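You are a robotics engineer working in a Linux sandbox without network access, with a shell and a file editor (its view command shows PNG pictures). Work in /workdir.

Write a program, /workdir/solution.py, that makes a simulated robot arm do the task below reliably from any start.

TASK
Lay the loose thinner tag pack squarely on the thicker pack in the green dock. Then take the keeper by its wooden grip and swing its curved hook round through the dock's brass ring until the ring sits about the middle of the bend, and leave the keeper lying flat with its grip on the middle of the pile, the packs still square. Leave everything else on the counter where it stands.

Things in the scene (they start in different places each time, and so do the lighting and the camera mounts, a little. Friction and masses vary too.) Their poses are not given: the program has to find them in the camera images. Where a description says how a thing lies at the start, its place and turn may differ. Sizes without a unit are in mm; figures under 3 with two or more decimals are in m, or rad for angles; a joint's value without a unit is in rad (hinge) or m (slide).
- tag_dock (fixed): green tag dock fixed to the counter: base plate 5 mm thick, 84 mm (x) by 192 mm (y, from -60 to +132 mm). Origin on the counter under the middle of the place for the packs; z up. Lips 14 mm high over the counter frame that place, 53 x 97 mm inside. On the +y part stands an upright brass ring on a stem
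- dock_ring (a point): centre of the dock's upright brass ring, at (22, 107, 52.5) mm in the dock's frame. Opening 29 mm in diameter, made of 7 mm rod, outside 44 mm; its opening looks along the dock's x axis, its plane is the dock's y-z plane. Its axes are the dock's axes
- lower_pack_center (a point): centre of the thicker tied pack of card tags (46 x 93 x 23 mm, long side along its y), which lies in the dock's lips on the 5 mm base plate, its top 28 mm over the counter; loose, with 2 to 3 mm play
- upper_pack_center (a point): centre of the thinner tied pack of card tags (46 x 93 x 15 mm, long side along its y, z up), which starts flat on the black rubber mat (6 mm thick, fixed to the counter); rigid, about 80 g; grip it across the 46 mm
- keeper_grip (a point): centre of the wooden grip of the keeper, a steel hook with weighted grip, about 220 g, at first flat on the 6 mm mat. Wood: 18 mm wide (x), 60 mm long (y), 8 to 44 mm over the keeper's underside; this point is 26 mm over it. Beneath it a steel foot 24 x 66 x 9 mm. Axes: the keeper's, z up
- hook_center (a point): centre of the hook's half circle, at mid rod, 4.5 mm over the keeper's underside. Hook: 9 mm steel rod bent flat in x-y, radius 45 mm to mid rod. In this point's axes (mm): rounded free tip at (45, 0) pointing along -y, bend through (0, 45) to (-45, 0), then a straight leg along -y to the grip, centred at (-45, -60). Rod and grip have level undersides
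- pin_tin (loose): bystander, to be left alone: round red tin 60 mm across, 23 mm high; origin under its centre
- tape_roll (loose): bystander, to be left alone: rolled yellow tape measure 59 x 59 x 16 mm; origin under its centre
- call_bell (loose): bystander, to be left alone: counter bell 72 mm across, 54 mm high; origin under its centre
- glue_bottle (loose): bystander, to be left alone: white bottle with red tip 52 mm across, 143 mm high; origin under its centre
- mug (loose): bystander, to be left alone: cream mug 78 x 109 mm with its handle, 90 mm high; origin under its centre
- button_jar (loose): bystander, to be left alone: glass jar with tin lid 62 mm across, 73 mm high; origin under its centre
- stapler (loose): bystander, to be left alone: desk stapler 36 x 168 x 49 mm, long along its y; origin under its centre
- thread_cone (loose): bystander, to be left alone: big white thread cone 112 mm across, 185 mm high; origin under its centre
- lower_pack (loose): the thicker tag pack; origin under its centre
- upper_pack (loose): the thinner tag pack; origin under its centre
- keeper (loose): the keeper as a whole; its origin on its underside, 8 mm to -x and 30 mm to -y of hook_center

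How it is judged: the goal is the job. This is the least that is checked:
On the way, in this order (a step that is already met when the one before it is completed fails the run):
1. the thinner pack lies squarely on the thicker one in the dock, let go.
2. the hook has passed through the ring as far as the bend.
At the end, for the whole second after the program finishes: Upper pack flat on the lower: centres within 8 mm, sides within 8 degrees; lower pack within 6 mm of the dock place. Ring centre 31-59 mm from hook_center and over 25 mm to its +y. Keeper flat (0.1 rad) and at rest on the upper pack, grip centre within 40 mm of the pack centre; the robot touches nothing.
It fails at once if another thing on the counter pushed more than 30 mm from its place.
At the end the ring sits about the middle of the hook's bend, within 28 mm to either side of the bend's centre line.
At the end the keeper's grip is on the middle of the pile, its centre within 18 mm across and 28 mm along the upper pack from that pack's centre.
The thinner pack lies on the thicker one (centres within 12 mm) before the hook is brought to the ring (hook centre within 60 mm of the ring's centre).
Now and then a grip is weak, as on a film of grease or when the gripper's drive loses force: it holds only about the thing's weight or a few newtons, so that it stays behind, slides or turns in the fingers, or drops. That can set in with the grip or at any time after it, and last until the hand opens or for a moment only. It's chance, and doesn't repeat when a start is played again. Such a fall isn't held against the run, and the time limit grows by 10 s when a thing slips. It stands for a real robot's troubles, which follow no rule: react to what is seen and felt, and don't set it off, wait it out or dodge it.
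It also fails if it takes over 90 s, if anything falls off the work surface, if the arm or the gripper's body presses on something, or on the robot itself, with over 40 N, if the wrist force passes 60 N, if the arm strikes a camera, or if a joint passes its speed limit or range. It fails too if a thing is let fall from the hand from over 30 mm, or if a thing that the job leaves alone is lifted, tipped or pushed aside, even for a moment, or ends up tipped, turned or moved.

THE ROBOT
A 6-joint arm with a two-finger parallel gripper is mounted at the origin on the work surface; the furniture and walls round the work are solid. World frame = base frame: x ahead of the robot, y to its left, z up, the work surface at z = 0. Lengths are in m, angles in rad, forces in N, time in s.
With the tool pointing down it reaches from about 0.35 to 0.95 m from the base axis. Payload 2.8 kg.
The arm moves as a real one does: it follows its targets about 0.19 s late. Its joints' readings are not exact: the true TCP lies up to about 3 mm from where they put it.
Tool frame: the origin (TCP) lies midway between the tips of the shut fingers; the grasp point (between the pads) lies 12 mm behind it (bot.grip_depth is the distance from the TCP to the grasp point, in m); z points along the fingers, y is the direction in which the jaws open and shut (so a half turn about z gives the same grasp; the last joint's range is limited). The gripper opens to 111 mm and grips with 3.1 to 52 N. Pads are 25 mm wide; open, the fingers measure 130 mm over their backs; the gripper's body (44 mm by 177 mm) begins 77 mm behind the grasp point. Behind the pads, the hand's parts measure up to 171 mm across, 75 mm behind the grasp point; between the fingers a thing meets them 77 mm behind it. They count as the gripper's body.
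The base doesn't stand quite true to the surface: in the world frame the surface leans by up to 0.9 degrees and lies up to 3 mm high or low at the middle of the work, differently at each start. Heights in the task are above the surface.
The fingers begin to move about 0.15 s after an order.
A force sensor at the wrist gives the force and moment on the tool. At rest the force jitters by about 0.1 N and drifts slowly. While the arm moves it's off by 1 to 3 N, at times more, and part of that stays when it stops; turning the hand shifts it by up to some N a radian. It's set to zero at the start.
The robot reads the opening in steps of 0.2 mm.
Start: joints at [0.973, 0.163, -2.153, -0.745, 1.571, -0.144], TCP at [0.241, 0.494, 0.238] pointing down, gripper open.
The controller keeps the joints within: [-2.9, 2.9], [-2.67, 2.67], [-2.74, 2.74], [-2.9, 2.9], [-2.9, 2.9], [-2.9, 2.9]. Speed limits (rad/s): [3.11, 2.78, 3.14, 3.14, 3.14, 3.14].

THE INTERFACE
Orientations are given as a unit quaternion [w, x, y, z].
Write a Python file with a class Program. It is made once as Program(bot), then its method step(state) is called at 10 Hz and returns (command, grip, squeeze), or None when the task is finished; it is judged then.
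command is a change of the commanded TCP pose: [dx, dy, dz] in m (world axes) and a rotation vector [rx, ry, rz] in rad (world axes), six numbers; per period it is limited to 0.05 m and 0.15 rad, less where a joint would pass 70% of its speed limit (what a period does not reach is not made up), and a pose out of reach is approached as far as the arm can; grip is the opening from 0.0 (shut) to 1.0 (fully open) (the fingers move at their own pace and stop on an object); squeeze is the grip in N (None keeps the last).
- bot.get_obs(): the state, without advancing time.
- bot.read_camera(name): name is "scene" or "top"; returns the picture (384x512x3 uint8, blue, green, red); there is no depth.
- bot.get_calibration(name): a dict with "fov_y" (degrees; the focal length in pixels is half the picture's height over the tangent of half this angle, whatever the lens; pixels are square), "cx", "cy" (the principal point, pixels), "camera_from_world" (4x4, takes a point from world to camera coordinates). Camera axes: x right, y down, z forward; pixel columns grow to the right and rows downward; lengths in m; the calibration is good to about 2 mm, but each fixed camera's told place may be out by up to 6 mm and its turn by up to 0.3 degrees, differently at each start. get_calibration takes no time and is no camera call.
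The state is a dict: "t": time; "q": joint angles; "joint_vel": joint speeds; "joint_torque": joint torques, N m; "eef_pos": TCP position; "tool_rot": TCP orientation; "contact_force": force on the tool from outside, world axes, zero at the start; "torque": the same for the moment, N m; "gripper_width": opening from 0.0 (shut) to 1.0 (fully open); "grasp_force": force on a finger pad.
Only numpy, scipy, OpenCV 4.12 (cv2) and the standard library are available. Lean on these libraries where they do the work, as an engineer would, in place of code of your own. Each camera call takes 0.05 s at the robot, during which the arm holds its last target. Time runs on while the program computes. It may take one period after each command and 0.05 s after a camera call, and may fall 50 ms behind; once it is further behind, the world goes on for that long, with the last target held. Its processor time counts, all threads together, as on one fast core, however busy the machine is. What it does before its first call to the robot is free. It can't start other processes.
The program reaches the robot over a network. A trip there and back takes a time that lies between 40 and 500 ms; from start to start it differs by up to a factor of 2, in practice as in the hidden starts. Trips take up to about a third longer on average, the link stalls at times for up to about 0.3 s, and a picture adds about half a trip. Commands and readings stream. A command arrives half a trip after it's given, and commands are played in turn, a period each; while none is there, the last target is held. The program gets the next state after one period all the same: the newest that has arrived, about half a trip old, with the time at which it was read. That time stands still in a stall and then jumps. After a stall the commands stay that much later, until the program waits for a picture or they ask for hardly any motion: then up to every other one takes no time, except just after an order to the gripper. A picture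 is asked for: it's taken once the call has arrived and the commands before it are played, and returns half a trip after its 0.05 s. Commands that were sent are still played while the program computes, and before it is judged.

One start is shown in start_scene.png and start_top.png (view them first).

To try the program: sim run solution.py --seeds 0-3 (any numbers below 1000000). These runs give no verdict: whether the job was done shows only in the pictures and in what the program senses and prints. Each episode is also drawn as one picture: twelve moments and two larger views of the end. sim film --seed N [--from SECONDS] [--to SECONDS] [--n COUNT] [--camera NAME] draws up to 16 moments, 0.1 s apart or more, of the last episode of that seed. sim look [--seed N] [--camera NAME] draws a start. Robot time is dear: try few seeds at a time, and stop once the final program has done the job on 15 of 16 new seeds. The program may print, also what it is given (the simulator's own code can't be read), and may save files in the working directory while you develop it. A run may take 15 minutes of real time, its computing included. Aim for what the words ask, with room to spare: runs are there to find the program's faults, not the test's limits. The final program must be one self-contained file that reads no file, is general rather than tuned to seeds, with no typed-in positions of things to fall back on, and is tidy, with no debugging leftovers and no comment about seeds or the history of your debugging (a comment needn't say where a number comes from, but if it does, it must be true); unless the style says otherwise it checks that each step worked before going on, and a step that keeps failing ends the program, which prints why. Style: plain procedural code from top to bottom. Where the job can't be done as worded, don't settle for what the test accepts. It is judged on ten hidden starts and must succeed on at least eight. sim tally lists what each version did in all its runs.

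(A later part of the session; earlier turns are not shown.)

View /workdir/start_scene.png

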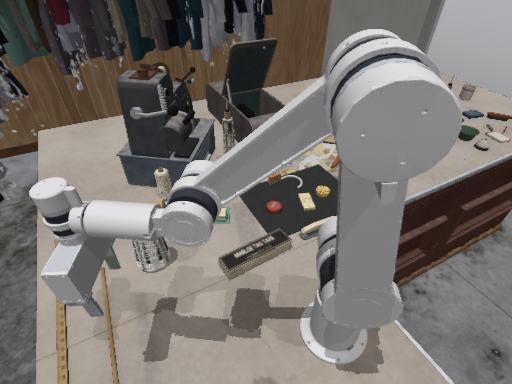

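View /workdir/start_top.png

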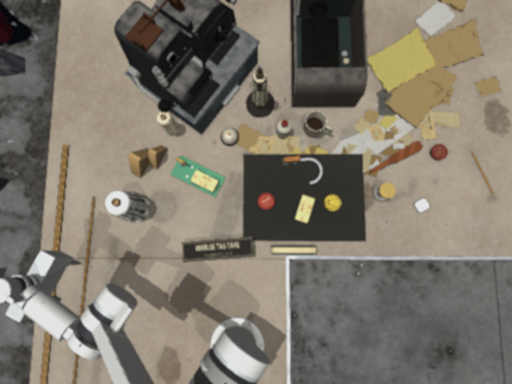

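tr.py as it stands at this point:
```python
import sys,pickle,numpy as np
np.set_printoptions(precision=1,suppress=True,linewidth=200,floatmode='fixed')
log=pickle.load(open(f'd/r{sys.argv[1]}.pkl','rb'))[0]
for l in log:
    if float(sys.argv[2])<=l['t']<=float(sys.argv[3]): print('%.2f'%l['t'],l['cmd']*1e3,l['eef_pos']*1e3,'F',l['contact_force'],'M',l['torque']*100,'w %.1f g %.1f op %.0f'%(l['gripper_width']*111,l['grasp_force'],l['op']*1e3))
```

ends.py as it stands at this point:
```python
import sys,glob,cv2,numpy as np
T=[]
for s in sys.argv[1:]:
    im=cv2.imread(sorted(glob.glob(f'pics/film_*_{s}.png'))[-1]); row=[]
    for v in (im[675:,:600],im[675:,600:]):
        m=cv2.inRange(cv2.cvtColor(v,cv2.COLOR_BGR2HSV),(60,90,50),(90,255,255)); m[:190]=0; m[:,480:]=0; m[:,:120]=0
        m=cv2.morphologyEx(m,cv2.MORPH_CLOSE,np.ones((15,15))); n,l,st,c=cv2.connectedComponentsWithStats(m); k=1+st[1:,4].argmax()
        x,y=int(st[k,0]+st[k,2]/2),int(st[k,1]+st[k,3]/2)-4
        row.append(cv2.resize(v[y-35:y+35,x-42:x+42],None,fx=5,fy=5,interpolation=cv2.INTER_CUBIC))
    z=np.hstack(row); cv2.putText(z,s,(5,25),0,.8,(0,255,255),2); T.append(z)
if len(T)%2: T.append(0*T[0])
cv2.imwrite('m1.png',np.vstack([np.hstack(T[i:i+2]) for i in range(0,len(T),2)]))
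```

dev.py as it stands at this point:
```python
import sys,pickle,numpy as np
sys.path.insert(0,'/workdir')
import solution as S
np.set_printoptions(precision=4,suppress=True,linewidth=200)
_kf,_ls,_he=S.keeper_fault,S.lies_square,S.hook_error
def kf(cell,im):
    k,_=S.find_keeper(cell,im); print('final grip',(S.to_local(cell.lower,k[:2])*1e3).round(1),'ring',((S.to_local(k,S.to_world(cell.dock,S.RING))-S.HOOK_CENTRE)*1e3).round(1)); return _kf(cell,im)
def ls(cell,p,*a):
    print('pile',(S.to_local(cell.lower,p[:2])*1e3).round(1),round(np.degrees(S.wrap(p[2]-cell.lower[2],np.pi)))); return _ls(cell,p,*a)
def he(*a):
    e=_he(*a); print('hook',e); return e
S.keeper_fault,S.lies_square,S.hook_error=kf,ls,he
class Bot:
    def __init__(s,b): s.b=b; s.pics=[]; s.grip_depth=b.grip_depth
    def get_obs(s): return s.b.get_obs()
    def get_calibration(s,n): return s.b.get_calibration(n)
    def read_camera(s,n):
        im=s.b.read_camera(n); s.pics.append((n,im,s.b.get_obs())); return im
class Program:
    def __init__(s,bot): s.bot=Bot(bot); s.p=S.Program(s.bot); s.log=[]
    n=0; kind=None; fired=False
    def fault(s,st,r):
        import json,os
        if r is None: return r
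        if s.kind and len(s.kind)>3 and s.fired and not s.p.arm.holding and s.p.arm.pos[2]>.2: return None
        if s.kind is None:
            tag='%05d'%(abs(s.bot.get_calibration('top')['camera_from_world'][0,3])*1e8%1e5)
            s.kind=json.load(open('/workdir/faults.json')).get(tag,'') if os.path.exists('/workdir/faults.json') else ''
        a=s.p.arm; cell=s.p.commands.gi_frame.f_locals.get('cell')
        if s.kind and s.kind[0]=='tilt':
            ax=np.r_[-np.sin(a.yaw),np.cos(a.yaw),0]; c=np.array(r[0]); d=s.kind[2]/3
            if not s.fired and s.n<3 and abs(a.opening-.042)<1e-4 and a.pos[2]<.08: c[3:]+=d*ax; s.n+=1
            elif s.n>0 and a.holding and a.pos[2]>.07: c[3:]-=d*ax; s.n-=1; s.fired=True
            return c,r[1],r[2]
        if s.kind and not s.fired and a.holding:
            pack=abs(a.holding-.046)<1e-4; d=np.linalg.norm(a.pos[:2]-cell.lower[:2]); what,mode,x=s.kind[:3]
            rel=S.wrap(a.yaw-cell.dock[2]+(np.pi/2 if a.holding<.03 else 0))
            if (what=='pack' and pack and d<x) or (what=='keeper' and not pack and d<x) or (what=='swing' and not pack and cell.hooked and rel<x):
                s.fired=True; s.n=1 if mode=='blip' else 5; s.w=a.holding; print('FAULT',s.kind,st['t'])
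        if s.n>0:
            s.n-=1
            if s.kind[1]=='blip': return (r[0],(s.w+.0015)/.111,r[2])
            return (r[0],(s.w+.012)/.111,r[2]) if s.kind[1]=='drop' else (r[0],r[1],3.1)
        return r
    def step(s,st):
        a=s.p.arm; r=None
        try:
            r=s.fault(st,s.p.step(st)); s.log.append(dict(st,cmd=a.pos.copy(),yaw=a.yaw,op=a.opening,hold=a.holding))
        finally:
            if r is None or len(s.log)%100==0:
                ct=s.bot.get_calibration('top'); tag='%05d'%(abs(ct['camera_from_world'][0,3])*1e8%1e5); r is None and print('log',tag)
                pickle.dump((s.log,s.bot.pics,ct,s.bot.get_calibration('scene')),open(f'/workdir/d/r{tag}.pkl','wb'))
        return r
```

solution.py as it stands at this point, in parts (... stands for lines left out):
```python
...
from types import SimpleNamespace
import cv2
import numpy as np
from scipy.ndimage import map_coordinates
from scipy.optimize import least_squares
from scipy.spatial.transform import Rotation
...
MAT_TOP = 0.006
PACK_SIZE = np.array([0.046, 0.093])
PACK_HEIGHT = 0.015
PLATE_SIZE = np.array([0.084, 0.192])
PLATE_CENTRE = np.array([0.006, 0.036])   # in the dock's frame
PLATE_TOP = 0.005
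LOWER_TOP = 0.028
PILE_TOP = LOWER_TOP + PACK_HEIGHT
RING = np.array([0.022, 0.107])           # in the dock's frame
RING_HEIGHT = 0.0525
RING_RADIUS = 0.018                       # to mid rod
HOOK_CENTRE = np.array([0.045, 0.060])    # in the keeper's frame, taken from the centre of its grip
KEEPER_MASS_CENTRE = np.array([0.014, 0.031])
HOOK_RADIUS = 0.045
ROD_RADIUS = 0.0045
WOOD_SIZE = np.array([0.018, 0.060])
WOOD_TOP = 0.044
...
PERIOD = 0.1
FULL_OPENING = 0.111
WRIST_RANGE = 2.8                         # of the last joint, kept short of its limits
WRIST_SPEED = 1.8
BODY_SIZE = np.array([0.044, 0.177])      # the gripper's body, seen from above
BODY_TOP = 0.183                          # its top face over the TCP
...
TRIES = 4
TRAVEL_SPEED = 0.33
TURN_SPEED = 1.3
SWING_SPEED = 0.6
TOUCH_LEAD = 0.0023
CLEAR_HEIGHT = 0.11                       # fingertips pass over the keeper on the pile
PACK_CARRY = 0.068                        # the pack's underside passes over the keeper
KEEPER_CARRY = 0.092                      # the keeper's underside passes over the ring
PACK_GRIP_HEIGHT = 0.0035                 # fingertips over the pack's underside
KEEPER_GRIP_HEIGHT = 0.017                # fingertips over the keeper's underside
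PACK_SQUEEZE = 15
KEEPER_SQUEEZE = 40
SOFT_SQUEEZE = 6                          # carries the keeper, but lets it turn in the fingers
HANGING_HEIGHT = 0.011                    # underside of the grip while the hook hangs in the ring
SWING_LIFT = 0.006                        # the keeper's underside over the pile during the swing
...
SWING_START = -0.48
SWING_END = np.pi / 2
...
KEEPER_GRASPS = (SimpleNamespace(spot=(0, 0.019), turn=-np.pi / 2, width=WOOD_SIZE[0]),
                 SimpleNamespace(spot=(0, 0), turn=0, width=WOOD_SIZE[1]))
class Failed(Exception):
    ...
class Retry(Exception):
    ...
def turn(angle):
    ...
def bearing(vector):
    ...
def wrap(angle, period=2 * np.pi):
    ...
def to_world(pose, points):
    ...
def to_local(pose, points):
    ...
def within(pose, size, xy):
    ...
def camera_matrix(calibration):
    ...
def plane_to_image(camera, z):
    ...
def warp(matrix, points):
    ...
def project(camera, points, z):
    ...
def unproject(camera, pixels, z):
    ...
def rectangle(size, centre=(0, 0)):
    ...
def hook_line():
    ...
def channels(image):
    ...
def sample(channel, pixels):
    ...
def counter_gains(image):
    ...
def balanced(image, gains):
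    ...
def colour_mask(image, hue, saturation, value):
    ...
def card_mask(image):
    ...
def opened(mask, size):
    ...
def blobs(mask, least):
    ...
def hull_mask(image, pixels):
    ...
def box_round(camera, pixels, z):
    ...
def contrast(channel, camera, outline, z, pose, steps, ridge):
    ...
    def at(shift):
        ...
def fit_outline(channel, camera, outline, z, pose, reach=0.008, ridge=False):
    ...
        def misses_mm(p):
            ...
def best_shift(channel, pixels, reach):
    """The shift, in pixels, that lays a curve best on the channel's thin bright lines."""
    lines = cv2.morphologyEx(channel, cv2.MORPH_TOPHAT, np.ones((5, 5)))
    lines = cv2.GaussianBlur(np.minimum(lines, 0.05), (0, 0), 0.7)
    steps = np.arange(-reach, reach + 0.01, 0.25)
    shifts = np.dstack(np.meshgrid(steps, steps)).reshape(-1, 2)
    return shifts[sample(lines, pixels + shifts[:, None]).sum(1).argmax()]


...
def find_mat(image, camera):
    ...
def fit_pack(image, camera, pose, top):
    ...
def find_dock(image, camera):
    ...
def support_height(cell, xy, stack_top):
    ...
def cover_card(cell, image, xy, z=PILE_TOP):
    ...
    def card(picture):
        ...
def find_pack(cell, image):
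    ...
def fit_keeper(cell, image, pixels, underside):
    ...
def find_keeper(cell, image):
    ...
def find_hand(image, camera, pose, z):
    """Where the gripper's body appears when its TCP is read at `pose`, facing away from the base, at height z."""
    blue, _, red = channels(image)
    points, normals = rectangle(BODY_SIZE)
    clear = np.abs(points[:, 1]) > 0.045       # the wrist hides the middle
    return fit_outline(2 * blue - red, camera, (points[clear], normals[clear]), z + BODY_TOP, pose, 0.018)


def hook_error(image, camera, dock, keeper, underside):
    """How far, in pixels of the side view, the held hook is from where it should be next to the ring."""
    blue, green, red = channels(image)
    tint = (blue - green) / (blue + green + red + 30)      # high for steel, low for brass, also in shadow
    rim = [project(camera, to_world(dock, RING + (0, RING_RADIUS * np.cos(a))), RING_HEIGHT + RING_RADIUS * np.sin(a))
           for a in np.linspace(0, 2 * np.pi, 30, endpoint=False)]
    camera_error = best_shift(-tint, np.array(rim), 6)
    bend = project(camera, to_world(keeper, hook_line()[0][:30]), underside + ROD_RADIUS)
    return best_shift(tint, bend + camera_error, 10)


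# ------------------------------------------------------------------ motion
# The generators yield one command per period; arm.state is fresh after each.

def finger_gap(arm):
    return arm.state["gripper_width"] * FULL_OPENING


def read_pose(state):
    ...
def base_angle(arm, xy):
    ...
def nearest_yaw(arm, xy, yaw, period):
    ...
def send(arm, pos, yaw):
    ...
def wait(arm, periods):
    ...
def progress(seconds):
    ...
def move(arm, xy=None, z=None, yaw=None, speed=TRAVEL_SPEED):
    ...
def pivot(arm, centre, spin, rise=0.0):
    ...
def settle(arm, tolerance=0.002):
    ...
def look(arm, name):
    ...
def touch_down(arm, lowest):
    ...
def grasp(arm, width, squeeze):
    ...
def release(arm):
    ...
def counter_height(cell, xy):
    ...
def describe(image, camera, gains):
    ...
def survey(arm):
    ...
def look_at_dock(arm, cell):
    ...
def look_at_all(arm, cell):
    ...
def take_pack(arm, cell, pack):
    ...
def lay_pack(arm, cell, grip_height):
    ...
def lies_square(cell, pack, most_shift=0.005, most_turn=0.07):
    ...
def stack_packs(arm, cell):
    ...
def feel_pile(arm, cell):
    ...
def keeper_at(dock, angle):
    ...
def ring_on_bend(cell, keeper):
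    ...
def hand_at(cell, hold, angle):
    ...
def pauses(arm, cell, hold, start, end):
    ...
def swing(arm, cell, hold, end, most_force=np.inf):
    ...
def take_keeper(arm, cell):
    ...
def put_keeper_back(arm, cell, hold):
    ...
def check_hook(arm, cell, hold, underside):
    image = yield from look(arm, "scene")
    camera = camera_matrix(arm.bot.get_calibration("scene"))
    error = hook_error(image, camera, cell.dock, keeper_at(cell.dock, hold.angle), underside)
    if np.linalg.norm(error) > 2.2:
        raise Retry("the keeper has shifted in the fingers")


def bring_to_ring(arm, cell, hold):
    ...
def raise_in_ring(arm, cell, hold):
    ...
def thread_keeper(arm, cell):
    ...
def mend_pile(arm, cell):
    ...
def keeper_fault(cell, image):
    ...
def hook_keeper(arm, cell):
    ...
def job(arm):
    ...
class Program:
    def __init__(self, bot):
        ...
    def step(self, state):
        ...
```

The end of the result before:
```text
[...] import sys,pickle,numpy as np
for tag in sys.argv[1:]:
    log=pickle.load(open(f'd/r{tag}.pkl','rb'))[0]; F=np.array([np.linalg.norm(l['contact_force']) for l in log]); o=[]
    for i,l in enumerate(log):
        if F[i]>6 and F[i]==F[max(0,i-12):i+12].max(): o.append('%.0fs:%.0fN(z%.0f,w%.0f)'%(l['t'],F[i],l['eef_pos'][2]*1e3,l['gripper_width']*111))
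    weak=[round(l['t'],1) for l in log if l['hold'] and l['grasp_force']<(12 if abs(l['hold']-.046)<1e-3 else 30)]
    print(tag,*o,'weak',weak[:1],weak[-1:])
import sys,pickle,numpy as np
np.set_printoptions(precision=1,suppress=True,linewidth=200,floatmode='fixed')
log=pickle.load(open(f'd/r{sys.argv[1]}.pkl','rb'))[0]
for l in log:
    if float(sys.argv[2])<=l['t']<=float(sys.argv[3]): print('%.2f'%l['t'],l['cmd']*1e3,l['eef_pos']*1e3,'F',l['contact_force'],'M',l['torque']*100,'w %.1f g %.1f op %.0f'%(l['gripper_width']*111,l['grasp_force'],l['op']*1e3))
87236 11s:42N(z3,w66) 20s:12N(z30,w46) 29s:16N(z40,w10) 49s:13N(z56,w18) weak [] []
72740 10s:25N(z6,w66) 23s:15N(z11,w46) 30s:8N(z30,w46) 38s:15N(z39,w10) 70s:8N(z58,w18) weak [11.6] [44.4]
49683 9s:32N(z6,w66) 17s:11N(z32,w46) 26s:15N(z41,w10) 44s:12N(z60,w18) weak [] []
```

```bash
cd /workdir && python3 tr.py 87236 7.5 12.2; echo; python3 tr.py 49683 7.8 10
```

```text
7.52 [ 503.1 -251.8   10.9] [ 503.2 -251.4   13.1] F [0.2 0.1 0.3] M [-0.7 -1.5  1.5] w 66.1 g 0.0 op 66
7.59 [ 503.1 -251.8   10.8] [ 503.2 -251.4   13.1] F [-0.2  0.1  0.1] M [-1.0 -0.2  1.6] w 66.1 g 0.0 op 66
7.72 [ 503.1 -251.8   10.8] [ 503.4 -251.5   13.1] F [-0.3  0.4  0.4] M [-1.3  0.6 -1.7] w 66.1 g 0.0 op 66
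7.82 [ 503.1 -251.8   10.3] [ 503.4 -251.6   12.6] F [0.1 0.3 0.7] M [-0.6  0.5 -0.9] w 66.1 g 0.0 op 66
7.89 [ 503.1 -251.8    9.7] [ 503.3 -251.5   12.0] F [-0.0  0.4  0.3] M [ 0.4  0.9 -0.2] w 66.1 g 0.0 op 66
8.02 [ 503.1 -251.8    9.1] [ 503.2 -251.4   11.4] F [-0.3  0.1  0.2] M [-2.4 -0.1  0.5] w 66.1 g 0.0 op 66
8.12 [ 503.1 -251.8    9.0] [ 503.2 -251.5   11.3] F [-0.1 -0.1  0.3] M [-1.0  0.3  2.9] w 66.1 g 0.0 op 66
8.22 [ 503.1 -251.8    8.8] [ 503.4 -251.6   11.1] F [-0.2 -0.2  0.7] M [-1.1  0.6 -0.3] w 66.1 g 0.0 op 66
8.32 [ 503.1 -251.8    8.3] [ 503.3 -251.5   10.6] F [-0.0 -0.3 -0.1] M [-2.4  2.6  1.0] w 66.1 g 0.0 op 66
8.42 [ 503.1 -251.8    7.6] [ 503.2 -251.4    9.9] F [-0.3 -0.3  0.3] M [-0.7 -0.3 -0.3] w 66.1 g 0.0 op 66
8.51 [ 503.1 -251.8    7.3] [ 503.2 -251.5    9.6] F [-0.1  0.1  0.2] M [ 0.6  0.7 -0.1] w 66.1 g 0.0 op 66
8.62 [ 503.1 -251.8    7.1] [ 503.3 -251.5    9.4] F [-0.0 -0.1  0.4] M [-2.3  1.3  0.4] w 66.1 g 0.0 op 66
8.72 [ 503.1 -251.8    6.8] [ 503.4 -251.5    9.1] F [-0.1  0.0  0.4] M [-1.0  1.5  0.6] w 66.1 g 0.0 op 66
8.82 [ 503.1 -251.8    6.2] [ 503.3 -251.5    8.5] F [-0.1 -0.6  0.2] M [-1.2  0.2  0.4] w 66.1 g 0.0 op 66
8.91 [ 503.1 -251.8    5.7] [ 503.2 -251.4    8.0] F [-0.1 -0.3  0.3] M [-1.0 -0.3  0.3] w 66.1 g 0.0 op 66
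9.02 [ 503.1 -251.8    5.4] [ 503.2 -251.4    7.7] F [-0.1 -0.0  0.6] M [ 0.0 -0.3 -1.5] w 66.1 g 0.0 op 66
9.12 [ 503.1 -251.8    5.2] [ 503.3 -251.5    7.5] F [-0.4  0.1  0.4] M [-1.6  1.2  0.6] w 66.1 g 0.0 op 66
9.22 [ 503.1 -251.8    4.7] [ 503.3 -251.5    7.0] F [-0.1 -0.5  0.3] M [-0.5  0.3 -0.7] w 66.1 g 0.0 op 66
9.32 [ 503.1 -251.8    4.1] [ 503.3 -251.5    6.4] F [ 0.1 -0.4  0.5] M [-1.7  1.4 -1.0] w 66.1 g 0.0 op 66
9.43 [ 503.1 -251.8    3.7] [ 503.3 -251.5    6.0] F [-0.0  0.1  0.0] M [-0.9 -0.1  0.5] w 66.1 g 0.0 op 66
9.53 [ 503.1 -251.8    3.5] [ 503.3 -251.5    5.8] F [0.2 0.1 0.2] M [-0.6 -0.1 -0.4] w 66.1 g 0.0 op 66
9.59 [ 503.1 -251.8    3.3] [ 503.3 -251.5    5.6] F [0.1 0.2 0.6] M [-0.0  0.3 -1.2] w 66.1 g 0.0 op 66
9.71 [ 503.1 -251.8    2.7] [ 503.3 -251.5    5.0] F [ 0.3  0.3 -0.1] M [ 0.2 -0.1 -0.5] w 66.1 g 0.0 op 66
9.82 [ 503.1 -251.8    2.1] [ 503.2 -251.5    4.4] F [0.4 0.2 0.1] M [-0.3 -0.8  1.5] w 66.1 g 0.0 op 66
9.93 [ 503.1 -251.8    1.9] [ 503.3 -251.5    4.2] F [0.2 0.3 0.2] M [-0.9  0.1  0.3] w 66.1 g 0.0 op 66
10.03 [ 503.1 -251.8    1.6] [ 503.3 -251.5    3.9] F [-0.1  0.1  0.2] M [-1.9 -1.6  0.8] w 66.1 g 0.0 op 66
10.12 [ 503.1 -251.8    1.3] [ 503.3 -251.5    3.6] F [-0.4  0.1  0.4] M [-1.0 -0.3 -0.6] w 66.1 g 0.0 op 66
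10.22 [ 503.1 -251.8    0.7] [ 503.3 -251.5    3.0] F [ 0.4 -0.1  1.2] M [-2.9 -4.3  0.7] w 66.1 g 0.7 op 66
10.32 [ 503.1 -251.8    2.8] [ 503.4 -251.5    2.8] F [-9.5  5.9 15.0] M [128.1 197.1   1.8] w 66.1 g 7.4 op 66
10.43 [ 503.1 -251.8    3.4] [ 503.4 -251.6    2.9] F [-13.4   8.3  19.5] M [180.3 270.3   1.3] w 66.1 g 9.7 op 66
10.52 [ 503.1 -251.8    4.6] [ 503.5 -251.6    2.8] F [-20.1  12.3  29.2] M [269.7 407.4   3.8] w 66.1 g 14.4 op 66
10.60 [ 503.1 -251.8    5.8] [ 503.5 -251.6    2.7] F [-22.8  13.9  33.0] M [308.0 467.3   2.7] w 66.1 g 16.4 op 66
10.72 [ 503.1 -251.8    6.3] [ 503.5 -251.6    2.7] F [-22.8  14.0  33.0] M [307.7 466.0   3.9] w 66.1 g 16.4 op 66
10.82 [ 503.1 -251.8    6.3] [ 503.5 -251.6    2.7] F [-22.8  14.1  32.8] M [310.8 465.9   4.0] w 66.1 g 16.4 op 66
10.92 [ 503.1 -251.8    6.3] [ 503.5 -251.6    2.8] F [-14.9   9.0  18.5] M [196.1 296.2  10.6] w 66.1 g 9.4 op 66
10.92 [ 503.1 -251.8    6.3] [ 503.5 -251.6    2.8] F [-14.9   9.0  18.5] M [196.1 296.2  10.6] w 66.1 g 9.4 op 66
10.92 [ 503.1 -251.8    6.3] [ 503.5 -251.6    2.8] F [-14.9   9.0  18.5] M [196.1 296.2  10.6] w 66.1 g 9.4 op 66
11.22 [ 503.1 -251.8    6.3] [ 504.0 -252.0    5.8] F [0.6 0.4 0.6] M [ 0.0 -0.7  2.0] w 66.1 g 0.0 op 66
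11.32 [ 503.1 -251.8    6.3] [ 504.4 -252.2    7.0] F [-0.3  0.3  0.1] M [ 2.3  0.5 -0.5] w 66.1 g 0.0 op 66
11.42 [ 503.1 -251.8    6.3] [ 504.4 -252.3    7.4] F [ 0.1  0.4 -0.1] M [-1.0  1.1 -0.2] w 66.1 g 0.0 op 66
11.53 [ 503.1 -251.8    6.3] [ 504.4 -252.2    7.4] F [-0.1  0.0 -0.2] M [-0.4  0.8  0.3] w 66.1 g 0.0 op 66
11.62 [ 503.1 -251.8    6.3] [ 504.3 -252.2    7.4] F [ 0.1  0.1 -0.2] M [ 0.2  0.8 -0.5] w 66.1 g 0.0 op 66
11.72 [ 503.1 -251.8    6.3] [ 504.3 -252.2    7.4] F [-0.0 -0.1 -0.2] M [-0.5  2.2  0.4] w 66.1 g 0.0 op 66
11.82 [ 503.1 -251.8    6.3] [ 504.3 -252.2    7.5] F [-0.1  0.1 -0.2] M [ 0.3  0.7 -0.7] w 66.1 g 0.0 op 66
11.91 [ 503.1 -251.8    6.3] [ 504.4 -252.2    7.5] F [ 0.0 -0.2 -0.2] M [-1.2  2.0  0.7] w 66.1 g 0.0 op 66
12.00 [ 503.1 -251.8    6.3] [ 504.2 -252.2    7.5] F [ 0.4 -0.1 -0.1] M [-0.2  0.0  2.1] w 66.1 g 0.0 op 66
12.12 [ 503.1 -251.8    6.3] [ 503.5 -251.6    7.0] F [ 0.1 -0.2 -0.3] M [-0.7  0.4 -0.3] w 66.1 g 0.0 op 0

7.88 [514.3 -67.5   9.0] [514.6 -67.1  11.3] F [-0.0 -0.3  0.3] M [-2.9 -0.7  1.8] w 66.1 g 0.0 op 66
7.97 [514.3 -67.5   8.5] [514.6 -67.1  10.8] F [-0.3 -0.4  0.4] M [-0.8  2.5 -0.4] w 66.1 g 0.0 op 66
8.08 [514.3 -67.5   7.8] [514.5 -67.1  10.1] F [-0.4 -0.2  0.2] M [1.0 1.6 0.6] w 66.1 g 0.0 op 66
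8.18 [514.3 -67.5   7.4] [514.5 -67.1   9.7] F [-0.3 -0.1  0.4] M [-0.9  1.7 -0.2] w 66.1 g 0.0 op 66
8.29 [514.3 -67.5   7.2] [514.6 -67.2   9.5] F [-0.3 -0.4  0.1] M [-0.8  2.2  1.4] w 66.1 g 0.0 op 66
8.39 [514.3 -67.5   6.7] [514.6 -67.2   9.0] F [-0.3 -0.1  0.7] M [-0.2  2.6  3.4] w 66.1 g 0.0 op 66
8.47 [514.3 -67.5   6.2] [514.6 -67.1   8.5] F [ 0.1 -0.1  0.4] M [-0.2  0.3  0.7] w 66.1 g 0.0 op 66
8.58 [514.3 -67.5   5.7] [514.5 -67.1   8.0] F [-0.1 -0.2  0.1] M [1.9 0.3 1.5] w 66.1 g 0.0 op 66
8.69 [514.3 -67.5   5.3] [514.6 -67.1   7.6] F [-0.1 -0.2  0.2] M [-1.8  2.1 -0.1] w 66.1 g 0.0 op 66
8.78 [514.3 -67.5   4.9] [514.6 -67.2   7.2] F [ 0.1 -0.2  0.2] M [0.3 1.4 1.2] w 66.1 g 0.0 op 66
8.89 [514.3 -67.5   4.4] [514.6 -67.1   6.7] F [ 0.1 -0.2  0.4] M [-0.4  1.4  1.4] w 66.1 g 0.0 op 66
8.98 [514.3 -67.5   3.9] [514.5 -67.1   6.2] F [ 0.3 -0.3  0.5] M [1.5 1.5 0.5] w 66.1 g 0.0 op 66
9.08 [514.3 -67.5   5.9] [514.6 -67.1   5.9] F [-3.7  1.2  6.2] M [  7.2  74.5 -12.4] w 65.9 g 2.8 op 66
9.18 [514.3 -67.5   6.5] [514.7 -67.2   5.8] F [-9.4  2.6 13.6] M [ 18.4 176.7 -28.2] w 65.9 g 6.5 op 66
9.28 [514.3 -67.5   7.7] [514.8 -67.2   5.7] F [-18.3   5.2  25.5] M [ 63.4 359.7 -30.3] w 65.9 g 12.4 op 66
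9.39 [514.3 -67.5   8.8] [514.7 -67.2   5.7] F [-18.5   5.1  25.1] M [ 61.9 358.5 -29.6] w 65.9 g 12.3 op 66
9.49 [514.3 -67.5   9.4] [514.7 -67.2   5.7] F [-18.5   5.1  25.0] M [ 63.2 359.5 -31.6] w 65.9 g 12.3 op 66
9.58 [514.3 -67.5   9.4] [514.7 -67.2   5.8] F [-17.7   4.9  21.1] M [ 59.1 341.9 -28.9] w 65.9 g 10.2 op 66
9.68 [514.3 -67.5   9.4] [515.2 -67.3   6.4] F [-0.1  0.2  0.4] M [-0.1  1.0  0.1] w 65.9 g 0.0 op 66
9.79 [514.3 -67.5   9.4] [514.9 -67.2   7.2] F [-0.5 -0.4  0.0] M [-1.6  2.7  1.0] w 66.1 g 0.0 op 66
9.89 [514.3 -67.5   9.4] [515.6 -67.4   9.2] F [-0.3 -0.2  0.3] M [ 1.4  1.9 -0.2] w 66.1 g 0.0 op 66
9.99 [514.3 -67.5   9.4] [515.9 -67.5  10.2] F [0.2 0.4 0.1] M [-0.2  1.5 -1.2] w 66.1 g 0.0 op 66
```

```bash
cd /workdir && python3 - <<'E'
s=open('solution.py').read()
def rep(a,b):
    global s
    assert s.count(a)==1,a
    s=s.replace(a,b)
rep('''    """The shift, in pixels, that lays a curve best on the channel's thin bright lines."""''','''    """The shift, in pixels, that lays a curve best on the channel's thin bright lines, and how well (0 to 1)."""''')
rep("np.minimum(lines, 0.05), (0, 0), 0.7)","np.minimum(lines / 0.05, 1), (0, 0), 0.7)")
rep('''    return shifts[sample(lines, pixels + shifts[:, None]).sum(1).argmax()]
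''','''    matches = sample(lines, pixels + shifts[:, None]).mean(1)
    return shifts[matches.argmax()], matches.max()
''')
a=s.index("def hook_error("); b=s.index("# ------------------------------------------------------------------ motion")
s=s[:a]+'''def hook_in_place(image, camera, dock, keeper, underside):
    """Whether the side view shows the held hook where it should be next to the ring.

    The ring gives the camera's own error. Where something hides the ring, that error is allowed for instead.
    """
    blue, green, red = channels(image)
    tint = (blue - green) / (blue + green + red + 30)      # high for steel, low for brass, also in shadow
    rim = [project(camera, to_world(dock, RING + (0, RING_RADIUS * np.cos(a))), RING_HEIGHT + RING_RADIUS * np.sin(a))
           for a in np.linspace(0, 2 * np.pi, 30, endpoint=False)]
    camera_error, match = best_shift(-tint, np.array(rim), 6)
    camera_error, most_pixels = (camera_error, 2.2) if match > 0.47 else (0, 5.5)
    bend = project(camera, to_world(keeper, hook_line()[0][:30]), underside + ROD_RADIUS)
    error, _ = best_shift(tint, bend + camera_error, 10)
    return np.linalg.norm(error) <= most_pixels


'''+s[b:]
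rep('''    error = hook_error(image, camera, cell.dock, keeper_at(cell.dock, hold.angle), underside)
    if np.linalg.norm(error) > 2.2:
''','''    if not hook_in_place(image, camera, cell.dock, keeper_at(cell.dock, hold.angle), underside):
''')
open('solution.py','w').write(s)
d=open('dev.py').read()
d=d.replace("S.hook_error","S.best_shift").replace("print('hook',e)","print('shift',e[0],round(float(e[1]),2))")
open('dev.py','w').write(d)
E
cat > t20.py <<'E'
import sys,pickle,glob,solution as S
from solution import *
np.set_printoptions(precision=2,suppress=True,linewidth=200)
bs=S.best_shift
def b2(*a):
    r=bs(*a); print(r[0],round(float(r[1]),2),end=' '); return r
S.best_shift=b2
for tag in '49683 87236 99598 72740 93266 03160 45570'.split():
    log,pics,ct,cs=pickle.load(open(f'd/r{tag}.pkl','rb')); P=camera_matrix(ct); Q=camera_matrix(cs)
    g=counter_gains(pics[0][1]); st=pics[1][2]; hand,_=find_hand(pics[1][1],P,read_pose(st),st['eef_pos'][2]); P[:,3]+=P[:,:2]@(hand[:2]-st['eef_pos'][:2])
    cell=describe(balanced(pics[0][1],g),P,g); X=[p for p in pics if p[0]=='scene'][:2]
    for (n,im,st),ang,un in zip(X,(SWING_START,SWING_START+.14),(KEEPER_CARRY,PILE_TOP+SWING_LIFT)):
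        print(hook_in_place(im,Q,cell.dock,keeper_at(cell.dock,ang),un),end=' | ')
    print(tag)
E
python3 t20.py; for s in 203 205; do sim run solution.py --seeds $s | grep -v drawn; done
```

```text
[6.  5.5] 0.21 [-0.75 -0.25] 0.47 True | [6.   4.25] 0.18 [-0.5  0. ] 0.53 True | 49683
[-0.5  -0.25] 0.56 [-0.5  0.5] 0.76 True | [-0.25 -0.25] 0.71 [ 0.25 -0.25] 0.59 True | 87236
[5.75 3.75] 0.31 [0.   0.75] 0.76 True | [-0.5  -0.75] 0.3 [-0.25  1.25] 0.79 True | 99598
[0.5 0.5] 0.61 [-0.25  0.5 ] 0.65 True | [0.25 0.5 ] 0.76 [0.  0.5] 0.91 True | 72740
[-0.5 -1. ] 0.58 [-0.25  0.5 ] 0.61 True | [-0.25 -1.25] 0.72 [-0.25  0.75] 0.84 True | 93266
[-1.    0.25] 0.68 [-0.75  0.25] 0.85 True | [-0.75 -0.25] 0.84 [-0.75  0.75] 0.88 True | 03160
[ 0.75 -0.25] 0.59 [-0.25  0.25] 0.67 True | [ 0.75 -0.5 ] 0.73 [-0.25  0.5 ] 0.93 True | 45570
seed 203: ran (50.56 s, 0.26 s of it while the program computed)
  peaks (forces smoothed over 0.04 s; joint_speed as a share of its limit): {'wrist_N': 31.48, 'joint_speed': 0.55}
  printed:
    Done.
1 run
seed 205: ran (49.03 s, 0.21 s of it while the program computed)
  peaks (forces smoothed over 0.04 s; joint_speed as a share of its limit): {'wrist_N': 38.46, 'joint_speed': 0.46}
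  printed:
    Done.
1 run
```

```bash
cd /workdir && sim run solution.py --seeds 300-303 | grep -v drawn; sim run solution.py --seeds 304-307 | grep -v drawn; python3 ends.py 300 301 302 303 304 305 306 307
```

View /workdir/m1.png

```text
seed 300: ran (52.26 s, 0.21 s of it while the program computed)
  peaks (forces smoothed over 0.04 s; joint_speed as a share of its limit): {'wrist_N': 19.69, 'joint_speed': 0.56}
  printed:
    Done.
seed 301: ran (54.16 s, 0.2 s of it while the program computed)
  peaks (forces smoothed over 0.04 s; joint_speed as a share of its limit): {'wrist_N': 24.11, 'joint_speed': 0.35}
  printed:
    Done.
seed 302: ran (51.49 s, 0.23 s of it while the program computed)
  peaks (forces smoothed over 0.04 s; joint_speed as a share of its limit): {'wrist_N': 34.85, 'joint_speed': 0.37}
  printed:
    Done.
seed 303: ran (51.13 s, 0.19 s of it while the program computed)
  peaks (forces smoothed over 0.04 s; joint_speed as a share of its limit): {'wrist_N': 26.51, 'joint_speed': 0.35}
  printed:
    Done.
4 run
seed 304: ran (50.23 s, 0.21 s of it while the program computed)
  peaks (forces smoothed over 0.04 s; joint_speed as a share of its limit): {'wrist_N': 20.34, 'joint_speed': 0.57}
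  printed:
    Done.
seed 305: ran (52.43 s, 0.28 s of it while the program computed)
  peaks (forces smoothed over 0.04 s; joint_speed as a share of its limit): {'wrist_N': 22.76, 'joint_speed': 0.49}
  printed:
    Done.
seed 306: ran (66.35 s, 0.23 s of it while the program computed)
  peaks (forces smoothed over 0.04 s; joint_speed as a share of its limit): {'wrist_N': 37.02, 'joint_speed': 0.55}
  printed:
    Hooking the keeper: the keeper has shifted in the fingers
    Done.
seed 307: ran (49.73 s, 0.18 s of it while the program computed)
  peaks (forces smoothed over 0.04 s; joint_speed as a share of its limit): {'wrist_N': 22.1, 'joint_speed': 0.54}
  printed:
    Done.
4 run
```

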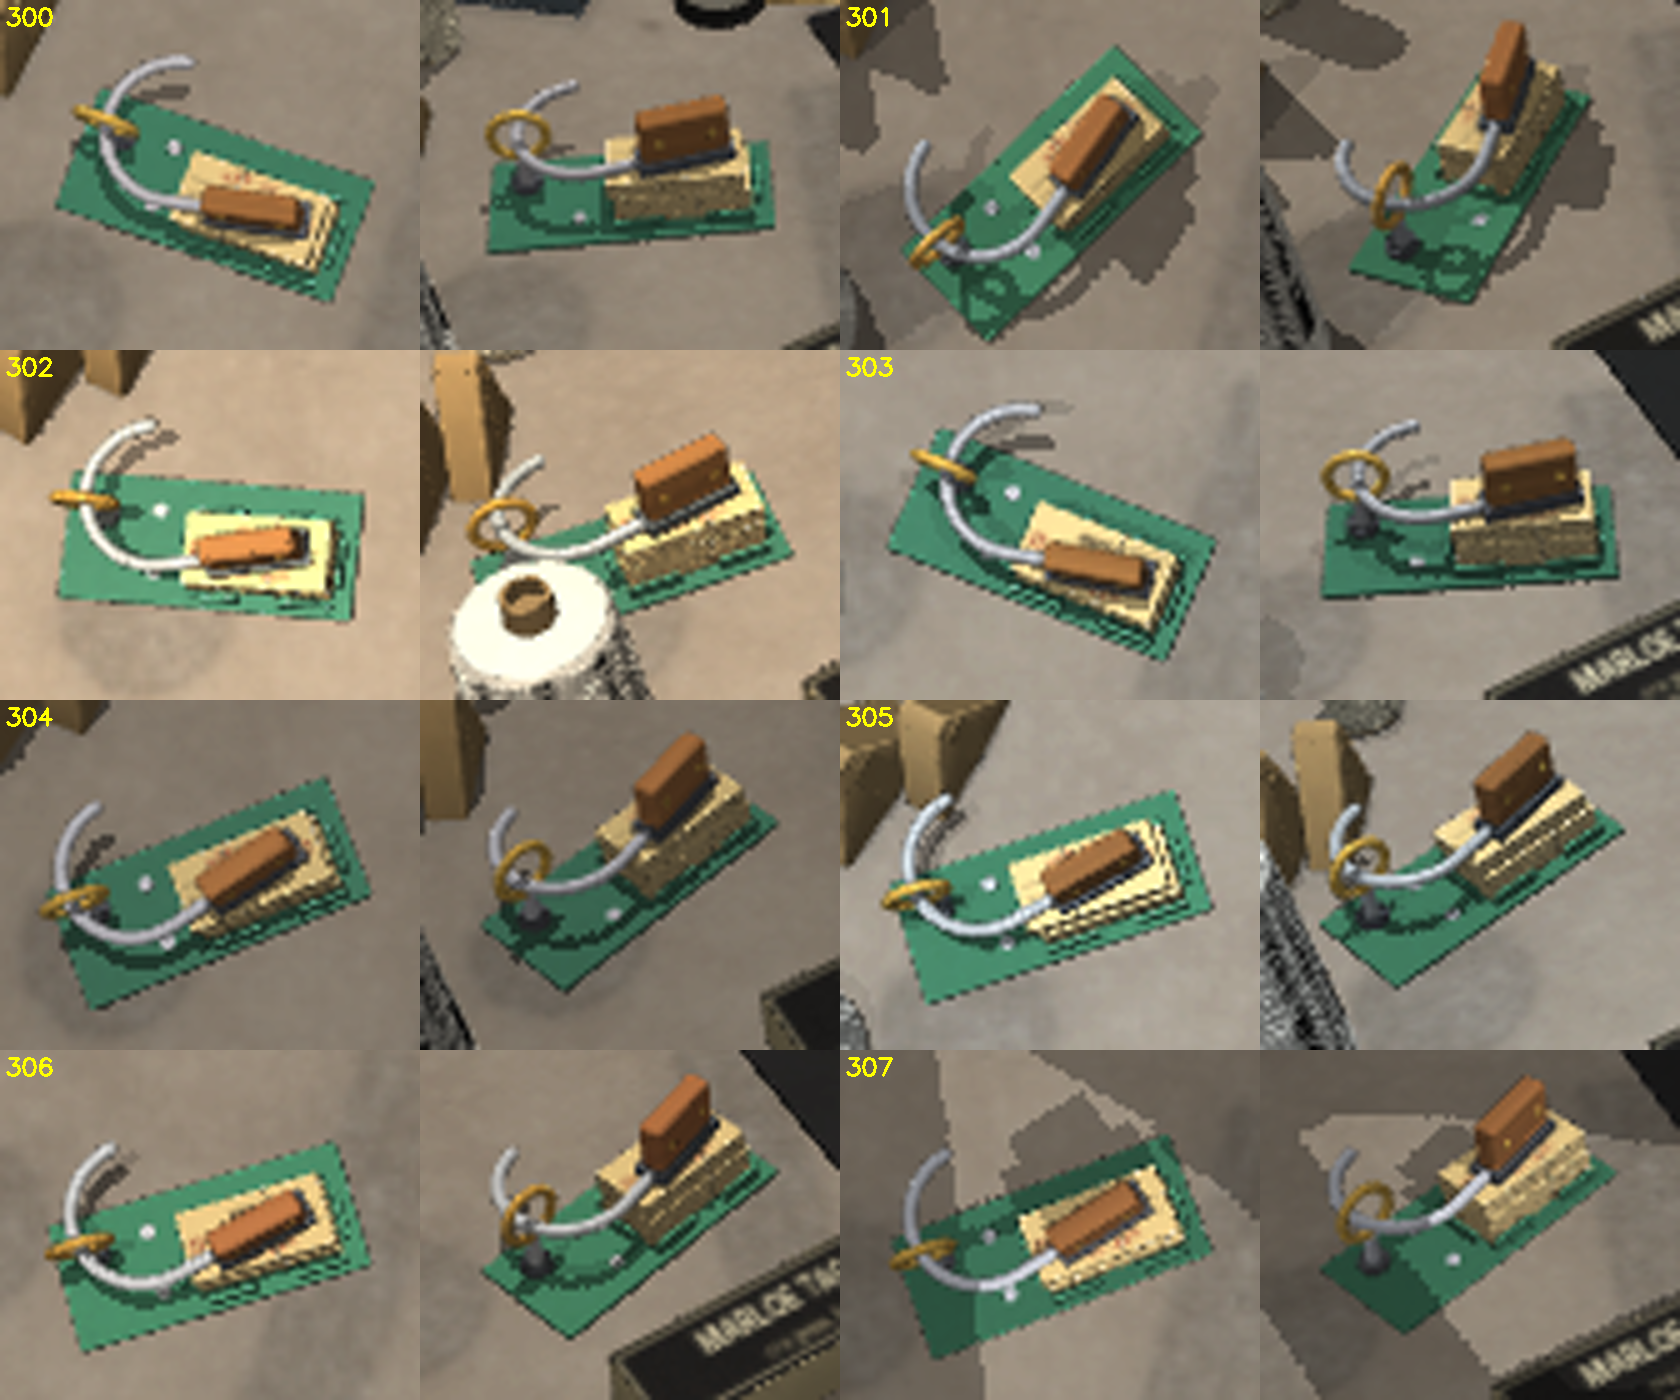

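```bash
cd /workdir && sim run solution.py --seeds 308-311 | grep -v drawn; sim run solution.py --seeds 312-315 | grep -v drawn; python3 ends.py 308 309 310 311 312 313 314 315; sim tally | tail -9
```

View /workdir/m1.png

```text
seed 308: ran (51.66 s, 0.2 s of it while the program computed)
  peaks (forces smoothed over 0.04 s; joint_speed as a share of its limit): {'wrist_N': 12.67, 'joint_speed': 0.52}
  printed:
    Done.
seed 309: ran (51.1 s, 0.17 s of it while the program computed)
  peaks (forces smoothed over 0.04 s; joint_speed as a share of its limit): {'wrist_N': 25.26, 'joint_speed': 0.49}
  printed:
    Done.
seed 310: ran (55.26 s, 0.22 s of it while the program computed)
  peaks (forces smoothed over 0.04 s; joint_speed as a share of its limit): {'wrist_N': 24.64, 'joint_speed': 0.35}
  printed:
    Done.
seed 311: ran (49.78 s, 0.16 s of it while the program computed)
  peaks (forces smoothed over 0.04 s; joint_speed as a share of its limit): {'wrist_N': 32.59, 'joint_speed': 0.39}
  printed:
    Done.
4 run
seed 312: ran (54.63 s, 0.2 s of it while the program computed)
  peaks (forces smoothed over 0.04 s; joint_speed as a share of its limit): {'wrist_N': 32.81, 'joint_speed': 0.35}
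  printed:
    Done.
seed 313: ran (53.49 s, 0.19 s of it while the program computed)
  peaks (forces smoothed over 0.04 s; joint_speed as a share of its limit): {'wrist_N': 30.6, 'joint_speed': 0.43}
  printed:
    Done.
seed 314: ran (50.68 s, 0.23 s of it while the program computed)
  peaks (forces smoothed over 0.04 s; joint_speed as a share of its limit): {'wrist_N': 18.32, 'joint_speed': 0.53}
  printed:
    Done.
seed 315: ran (51.93 s, 0.27 s of it while the program computed)
  peaks (forces smoothed over 0.04 s; joint_speed as a share of its limit): {'wrist_N': 26.9, 'joint_speed': 0.53}
  printed:
    Done.
4 run
version 6, dev.py: 4 runs, on seeds 1-4; peak wrist force 47 N, highest fall 19 mm, largest shift of a thing to be left alone 0 mm
version 7, dev.py: 3 runs, on seeds 1-3; peak wrist force 37 N, highest fall 76 mm, largest shift of a thing to be left alone 0 mm
version 8, dev.py: 2 runs, on seeds 2-3; peak wrist force 64 N, highest fall 4 mm, largest shift of a thing to be left alone 0 mm
version 9, dev.py: 13 runs, on seeds 0-2,20-27; peak wrist force 36 N, highest fall 11 mm, largest shift of a thing to be left alone 0 mm
version 10, dev.py: 9 runs, on seeds 0-1,29,35,40,45,47,49,105; peak wrist force 36 N, highest fall 0 mm, largest shift of a thing to be left alone 0 mm
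version 11, solution.py: 9 runs, on seeds 45,100-107; peak wrist force 33 N, highest fall 0 mm, largest shift of a thing to be left alone 0 mm
version 12, solution.py: 8 runs, on seeds 200-207; peak wrist force 31 N, highest fall 0 mm, largest shift of a thing to be left alone 0 mm
version 13, dev0.py: 4 runs, on seeds 205,1054,1066,1081; peak wrist force 42 N, highest fall 0 mm, largest shift of a thing to be left alone 0 mm
version 14, solution.py as it stands: 18 runs, on seeds 203,205,300-315; peak wrist force 38 N, highest fall 0 mm, largest shift of a thing to be left alone 0 mm
```

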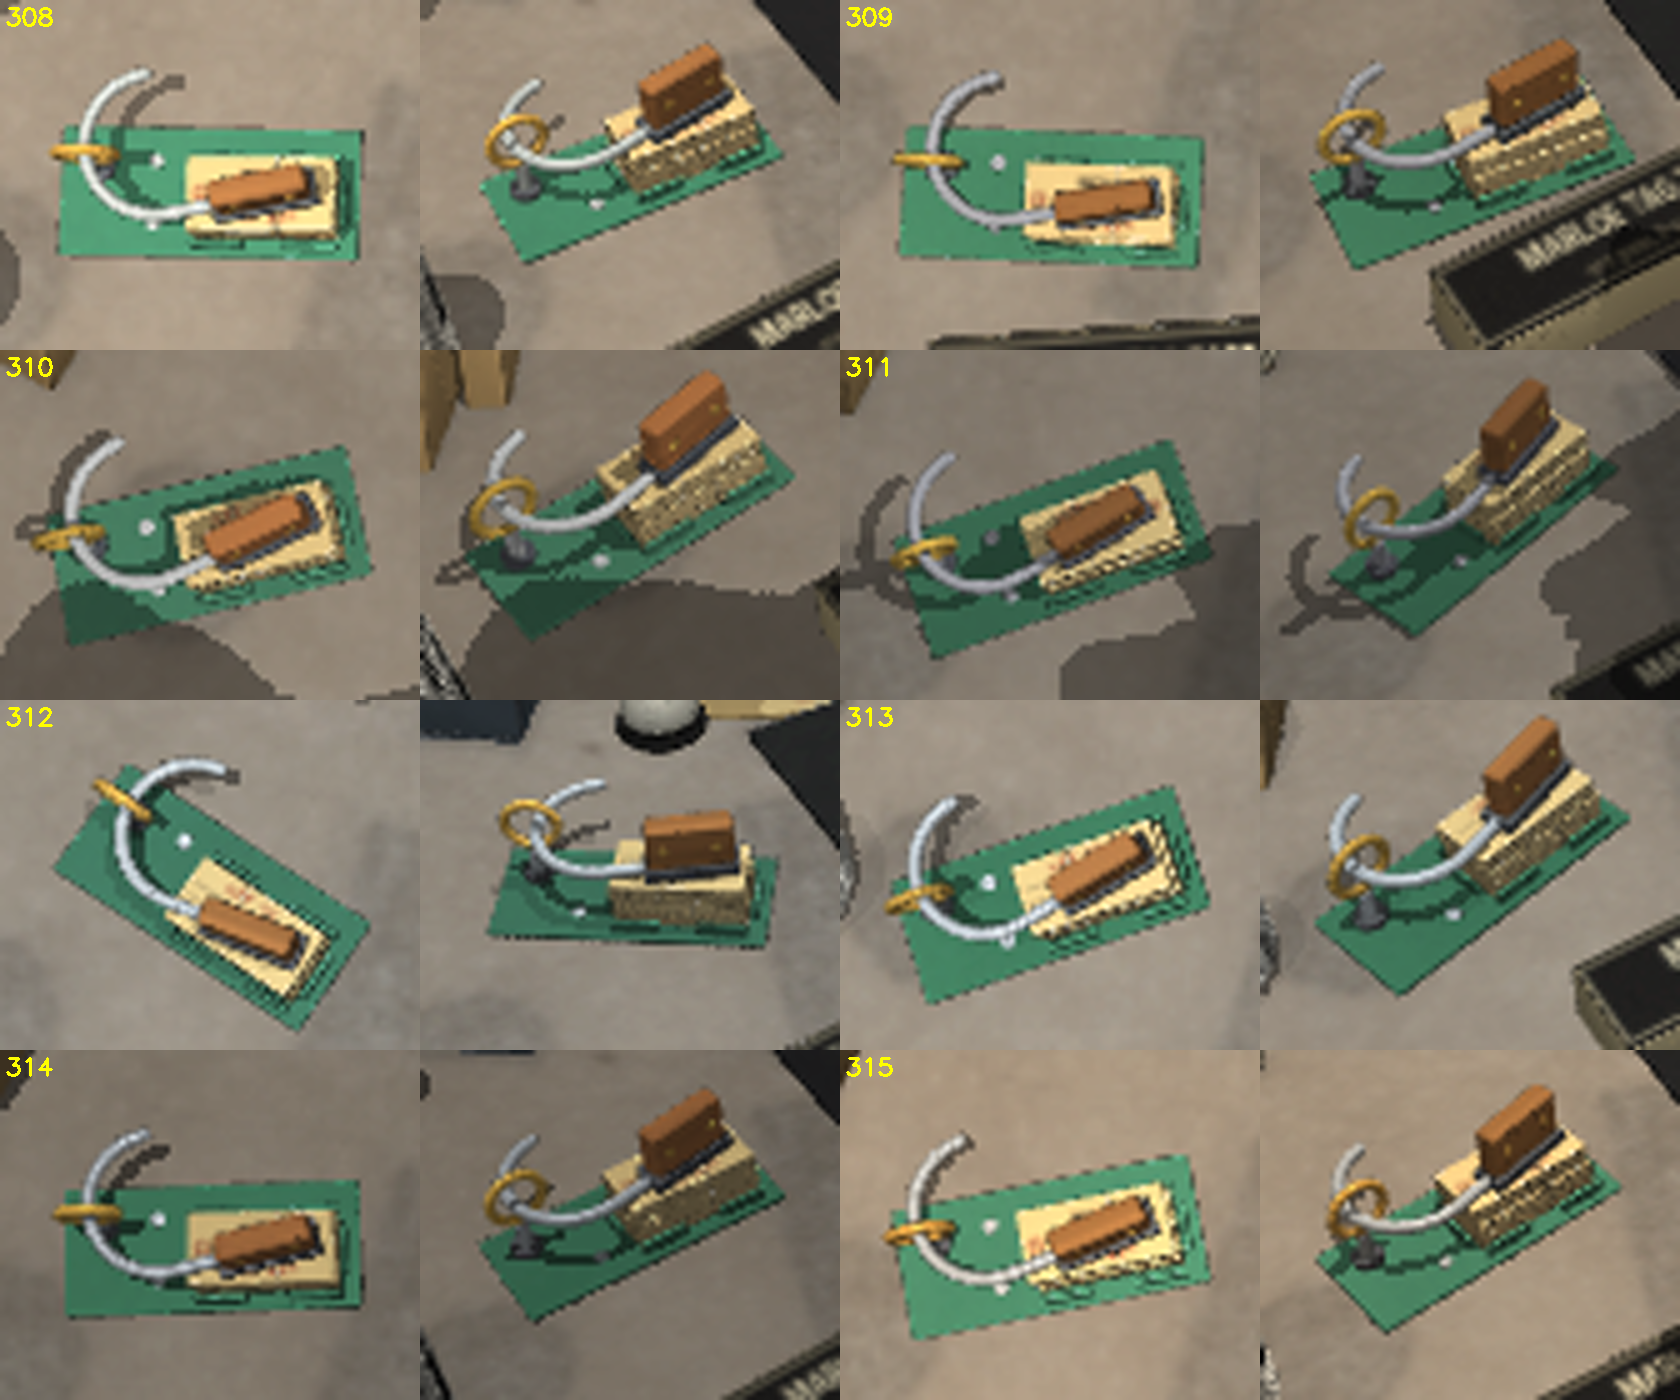

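```bash
cd /workdir && grep -n -i -E "seed|debug|dbg|open\(|pickle|todo|print\(" solution.py; python3 - <<'E'
import ast,re
s=open('solution.py').read(); t=ast.parse(s)
names=[n.name for n in t.body if isinstance(n,(ast.FunctionDef,ast.ClassDef))]+[n.targets[0].id for n in t.body if isinstance(n,ast.Assign)]
print('unused',[n for n in names if len(re.findall(r'\b'+n+r'\b',s))<2], 'longest',max(map(len,s.splitlines())), 'lines',len(s.splitlines()))
E
sed -n 204,284p solution.py; sim tally | tail -1
```

```text
620:            print("Laying the pack:", reason)
790:    print("The thinner pack has been knocked askew.")
829:            print("Hooking the keeper:", reason)
844:        print("Done.")
846:        print("Stopped:", reason)
unused ['Program'] longest 118 lines 864


def fit_outline(channel, camera, outline, z, pose, reach=0.008, ridge=False):
    """Pull an outline at height z onto the picture. Returns its pose and the share of it that fits."""
    points, normals = outline
    swell = 0.0                               # blur makes bright things look a little larger
    most_swell = 0.0001 if ridge else 0.003
    for span, loss in ((reach, "soft_l1"), (0.005, "cauchy"), (0.004, "cauchy")):
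        steps = swell + np.arange(-span, span + 1e-6, 0.0005)
        strength = contrast(channel, camera, outline, z, pose, steps, ridge)
        seen = strength.max(1) > 10
        if seen.sum() < 10:
            return pose, 0.0
        weights = np.clip(strength - 0.8 * strength.max(1, keepdims=True), 0, None)[seen]
        found = to_world(pose, points[seen] + normals[seen] * (weights @ steps / weights.sum(1))[:, None])

        def misses_mm(p):
            return 1000 * (((to_local(pose + p[:3], found) - points[seen]) * normals[seen]).sum(1) - p[3])

        limits = np.array([np.inf, np.inf, np.inf, most_swell])
        fit = least_squares(misses_mm, np.r_[0, 0, 0, swell], bounds=(-limits, limits), loss=loss,
                            x_scale=(0.001, 0.001, 0.02, 0.001), ftol=1e-4)
        pose, swell = pose + fit.x[:3], fit.x[3]
    return pose, np.sum(np.abs(fit.fun) < 2) / len(points)


def best_shift(channel, pixels, reach):
    """The shift, in pixels, that lays a curve best on the channel's thin bright lines, and how well (0 to 1)."""
    lines = cv2.morphologyEx(channel, cv2.MORPH_TOPHAT, np.ones((5, 5)))
    lines = cv2.GaussianBlur(np.minimum(lines / 0.05, 1), (0, 0), 0.7)
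    steps = np.arange(-reach, reach + 0.01, 0.25)
    shifts = np.dstack(np.meshgrid(steps, steps)).reshape(-1, 2)
    matches = sample(lines, pixels + shifts[:, None]).mean(1)
    return shifts[matches.argmax()], matches.max()


# ---------------------------------------------------------- finding things

def find_mat(image, camera):
    """Pose and size of the mat: the sharpest large dark rectangle ahead of the arm and within its reach.

    Glare lightens the mat and shadows darken the counter, so several levels of darkness are tried.
    """
    brightness, found = np.float32(image.max(2)), []
    for level in range(60, 130, 10):
        for pixels in blobs(opened(brightness < level, 5), 5000):
            for axis in (0, 1):               # trim off dark things that border on it
                counts = np.bincount(pixels[:, axis])
                full = np.flatnonzero(counts > 0.5 * counts.max())
                pixels = pixels[(pixels[:, axis] >= full[0]) & (pixels[:, axis] <= full[-1])]
            pose, size = box_round(camera, pixels, MAT_TOP)
            if pose[0] > 0.3 and np.hypot(*pose[:2]) < 0.8:
                edges = contrast(-brightness, camera, rectangle(size), MAT_TOP, pose, np.array([-0.004, 0]), False)
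                found.append((edges.max(1).clip(0, 30).mean(), pose, size))
    if not found:
        raise Failed("the mat is not in view")
    return max(found, key=lambda patch: patch[0])[1:]


def fit_pack(image, camera, pose, top):
    return fit_outline(channels(image)[2], camera, rectangle(PACK_SIZE), top - 0.003, pose)


def find_dock(image, camera):
    """Poses of the dock and of the thicker pack in it."""
    blue, green, red = channels(image)
    greenness = 400 * (green - red) / (blue + green + red + 30)
    for pixels in blobs(opened(greenness > 12, 2), 200):
        box, size = box_round(camera, pixels, PLATE_TOP)
        cards = np.argwhere(card_mask(image) & hull_mask(image, pixels))[:, ::-1]
        if np.abs(size - PLATE_SIZE).max() > 0.03 or len(cards) < 100:
            continue
        if to_local(box, unproject(camera, cards.mean(0), LOWER_TOP))[1] > 0:
            box[2] += np.pi
        dock, share = fit_outline(greenness, camera, rectangle(PLATE_SIZE, PLATE_CENTRE), PLATE_TOP,
                                  np.r_[to_world(box, -PLATE_CENTRE), wrap(box[2])])
        if share > 0.6:
            lower, share = fit_pack(image, camera, dock, LOWER_TOP)
            return dock, lower if share > 0.5 else dock
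    raise Failed("the dock is not in view")

version 14, solution.py as it stands: 18 runs, on seeds 203,205,300-315; peak wrist force 38 N, highest fall 0 mm, largest shift of a thing to be left alone 0 mm
```

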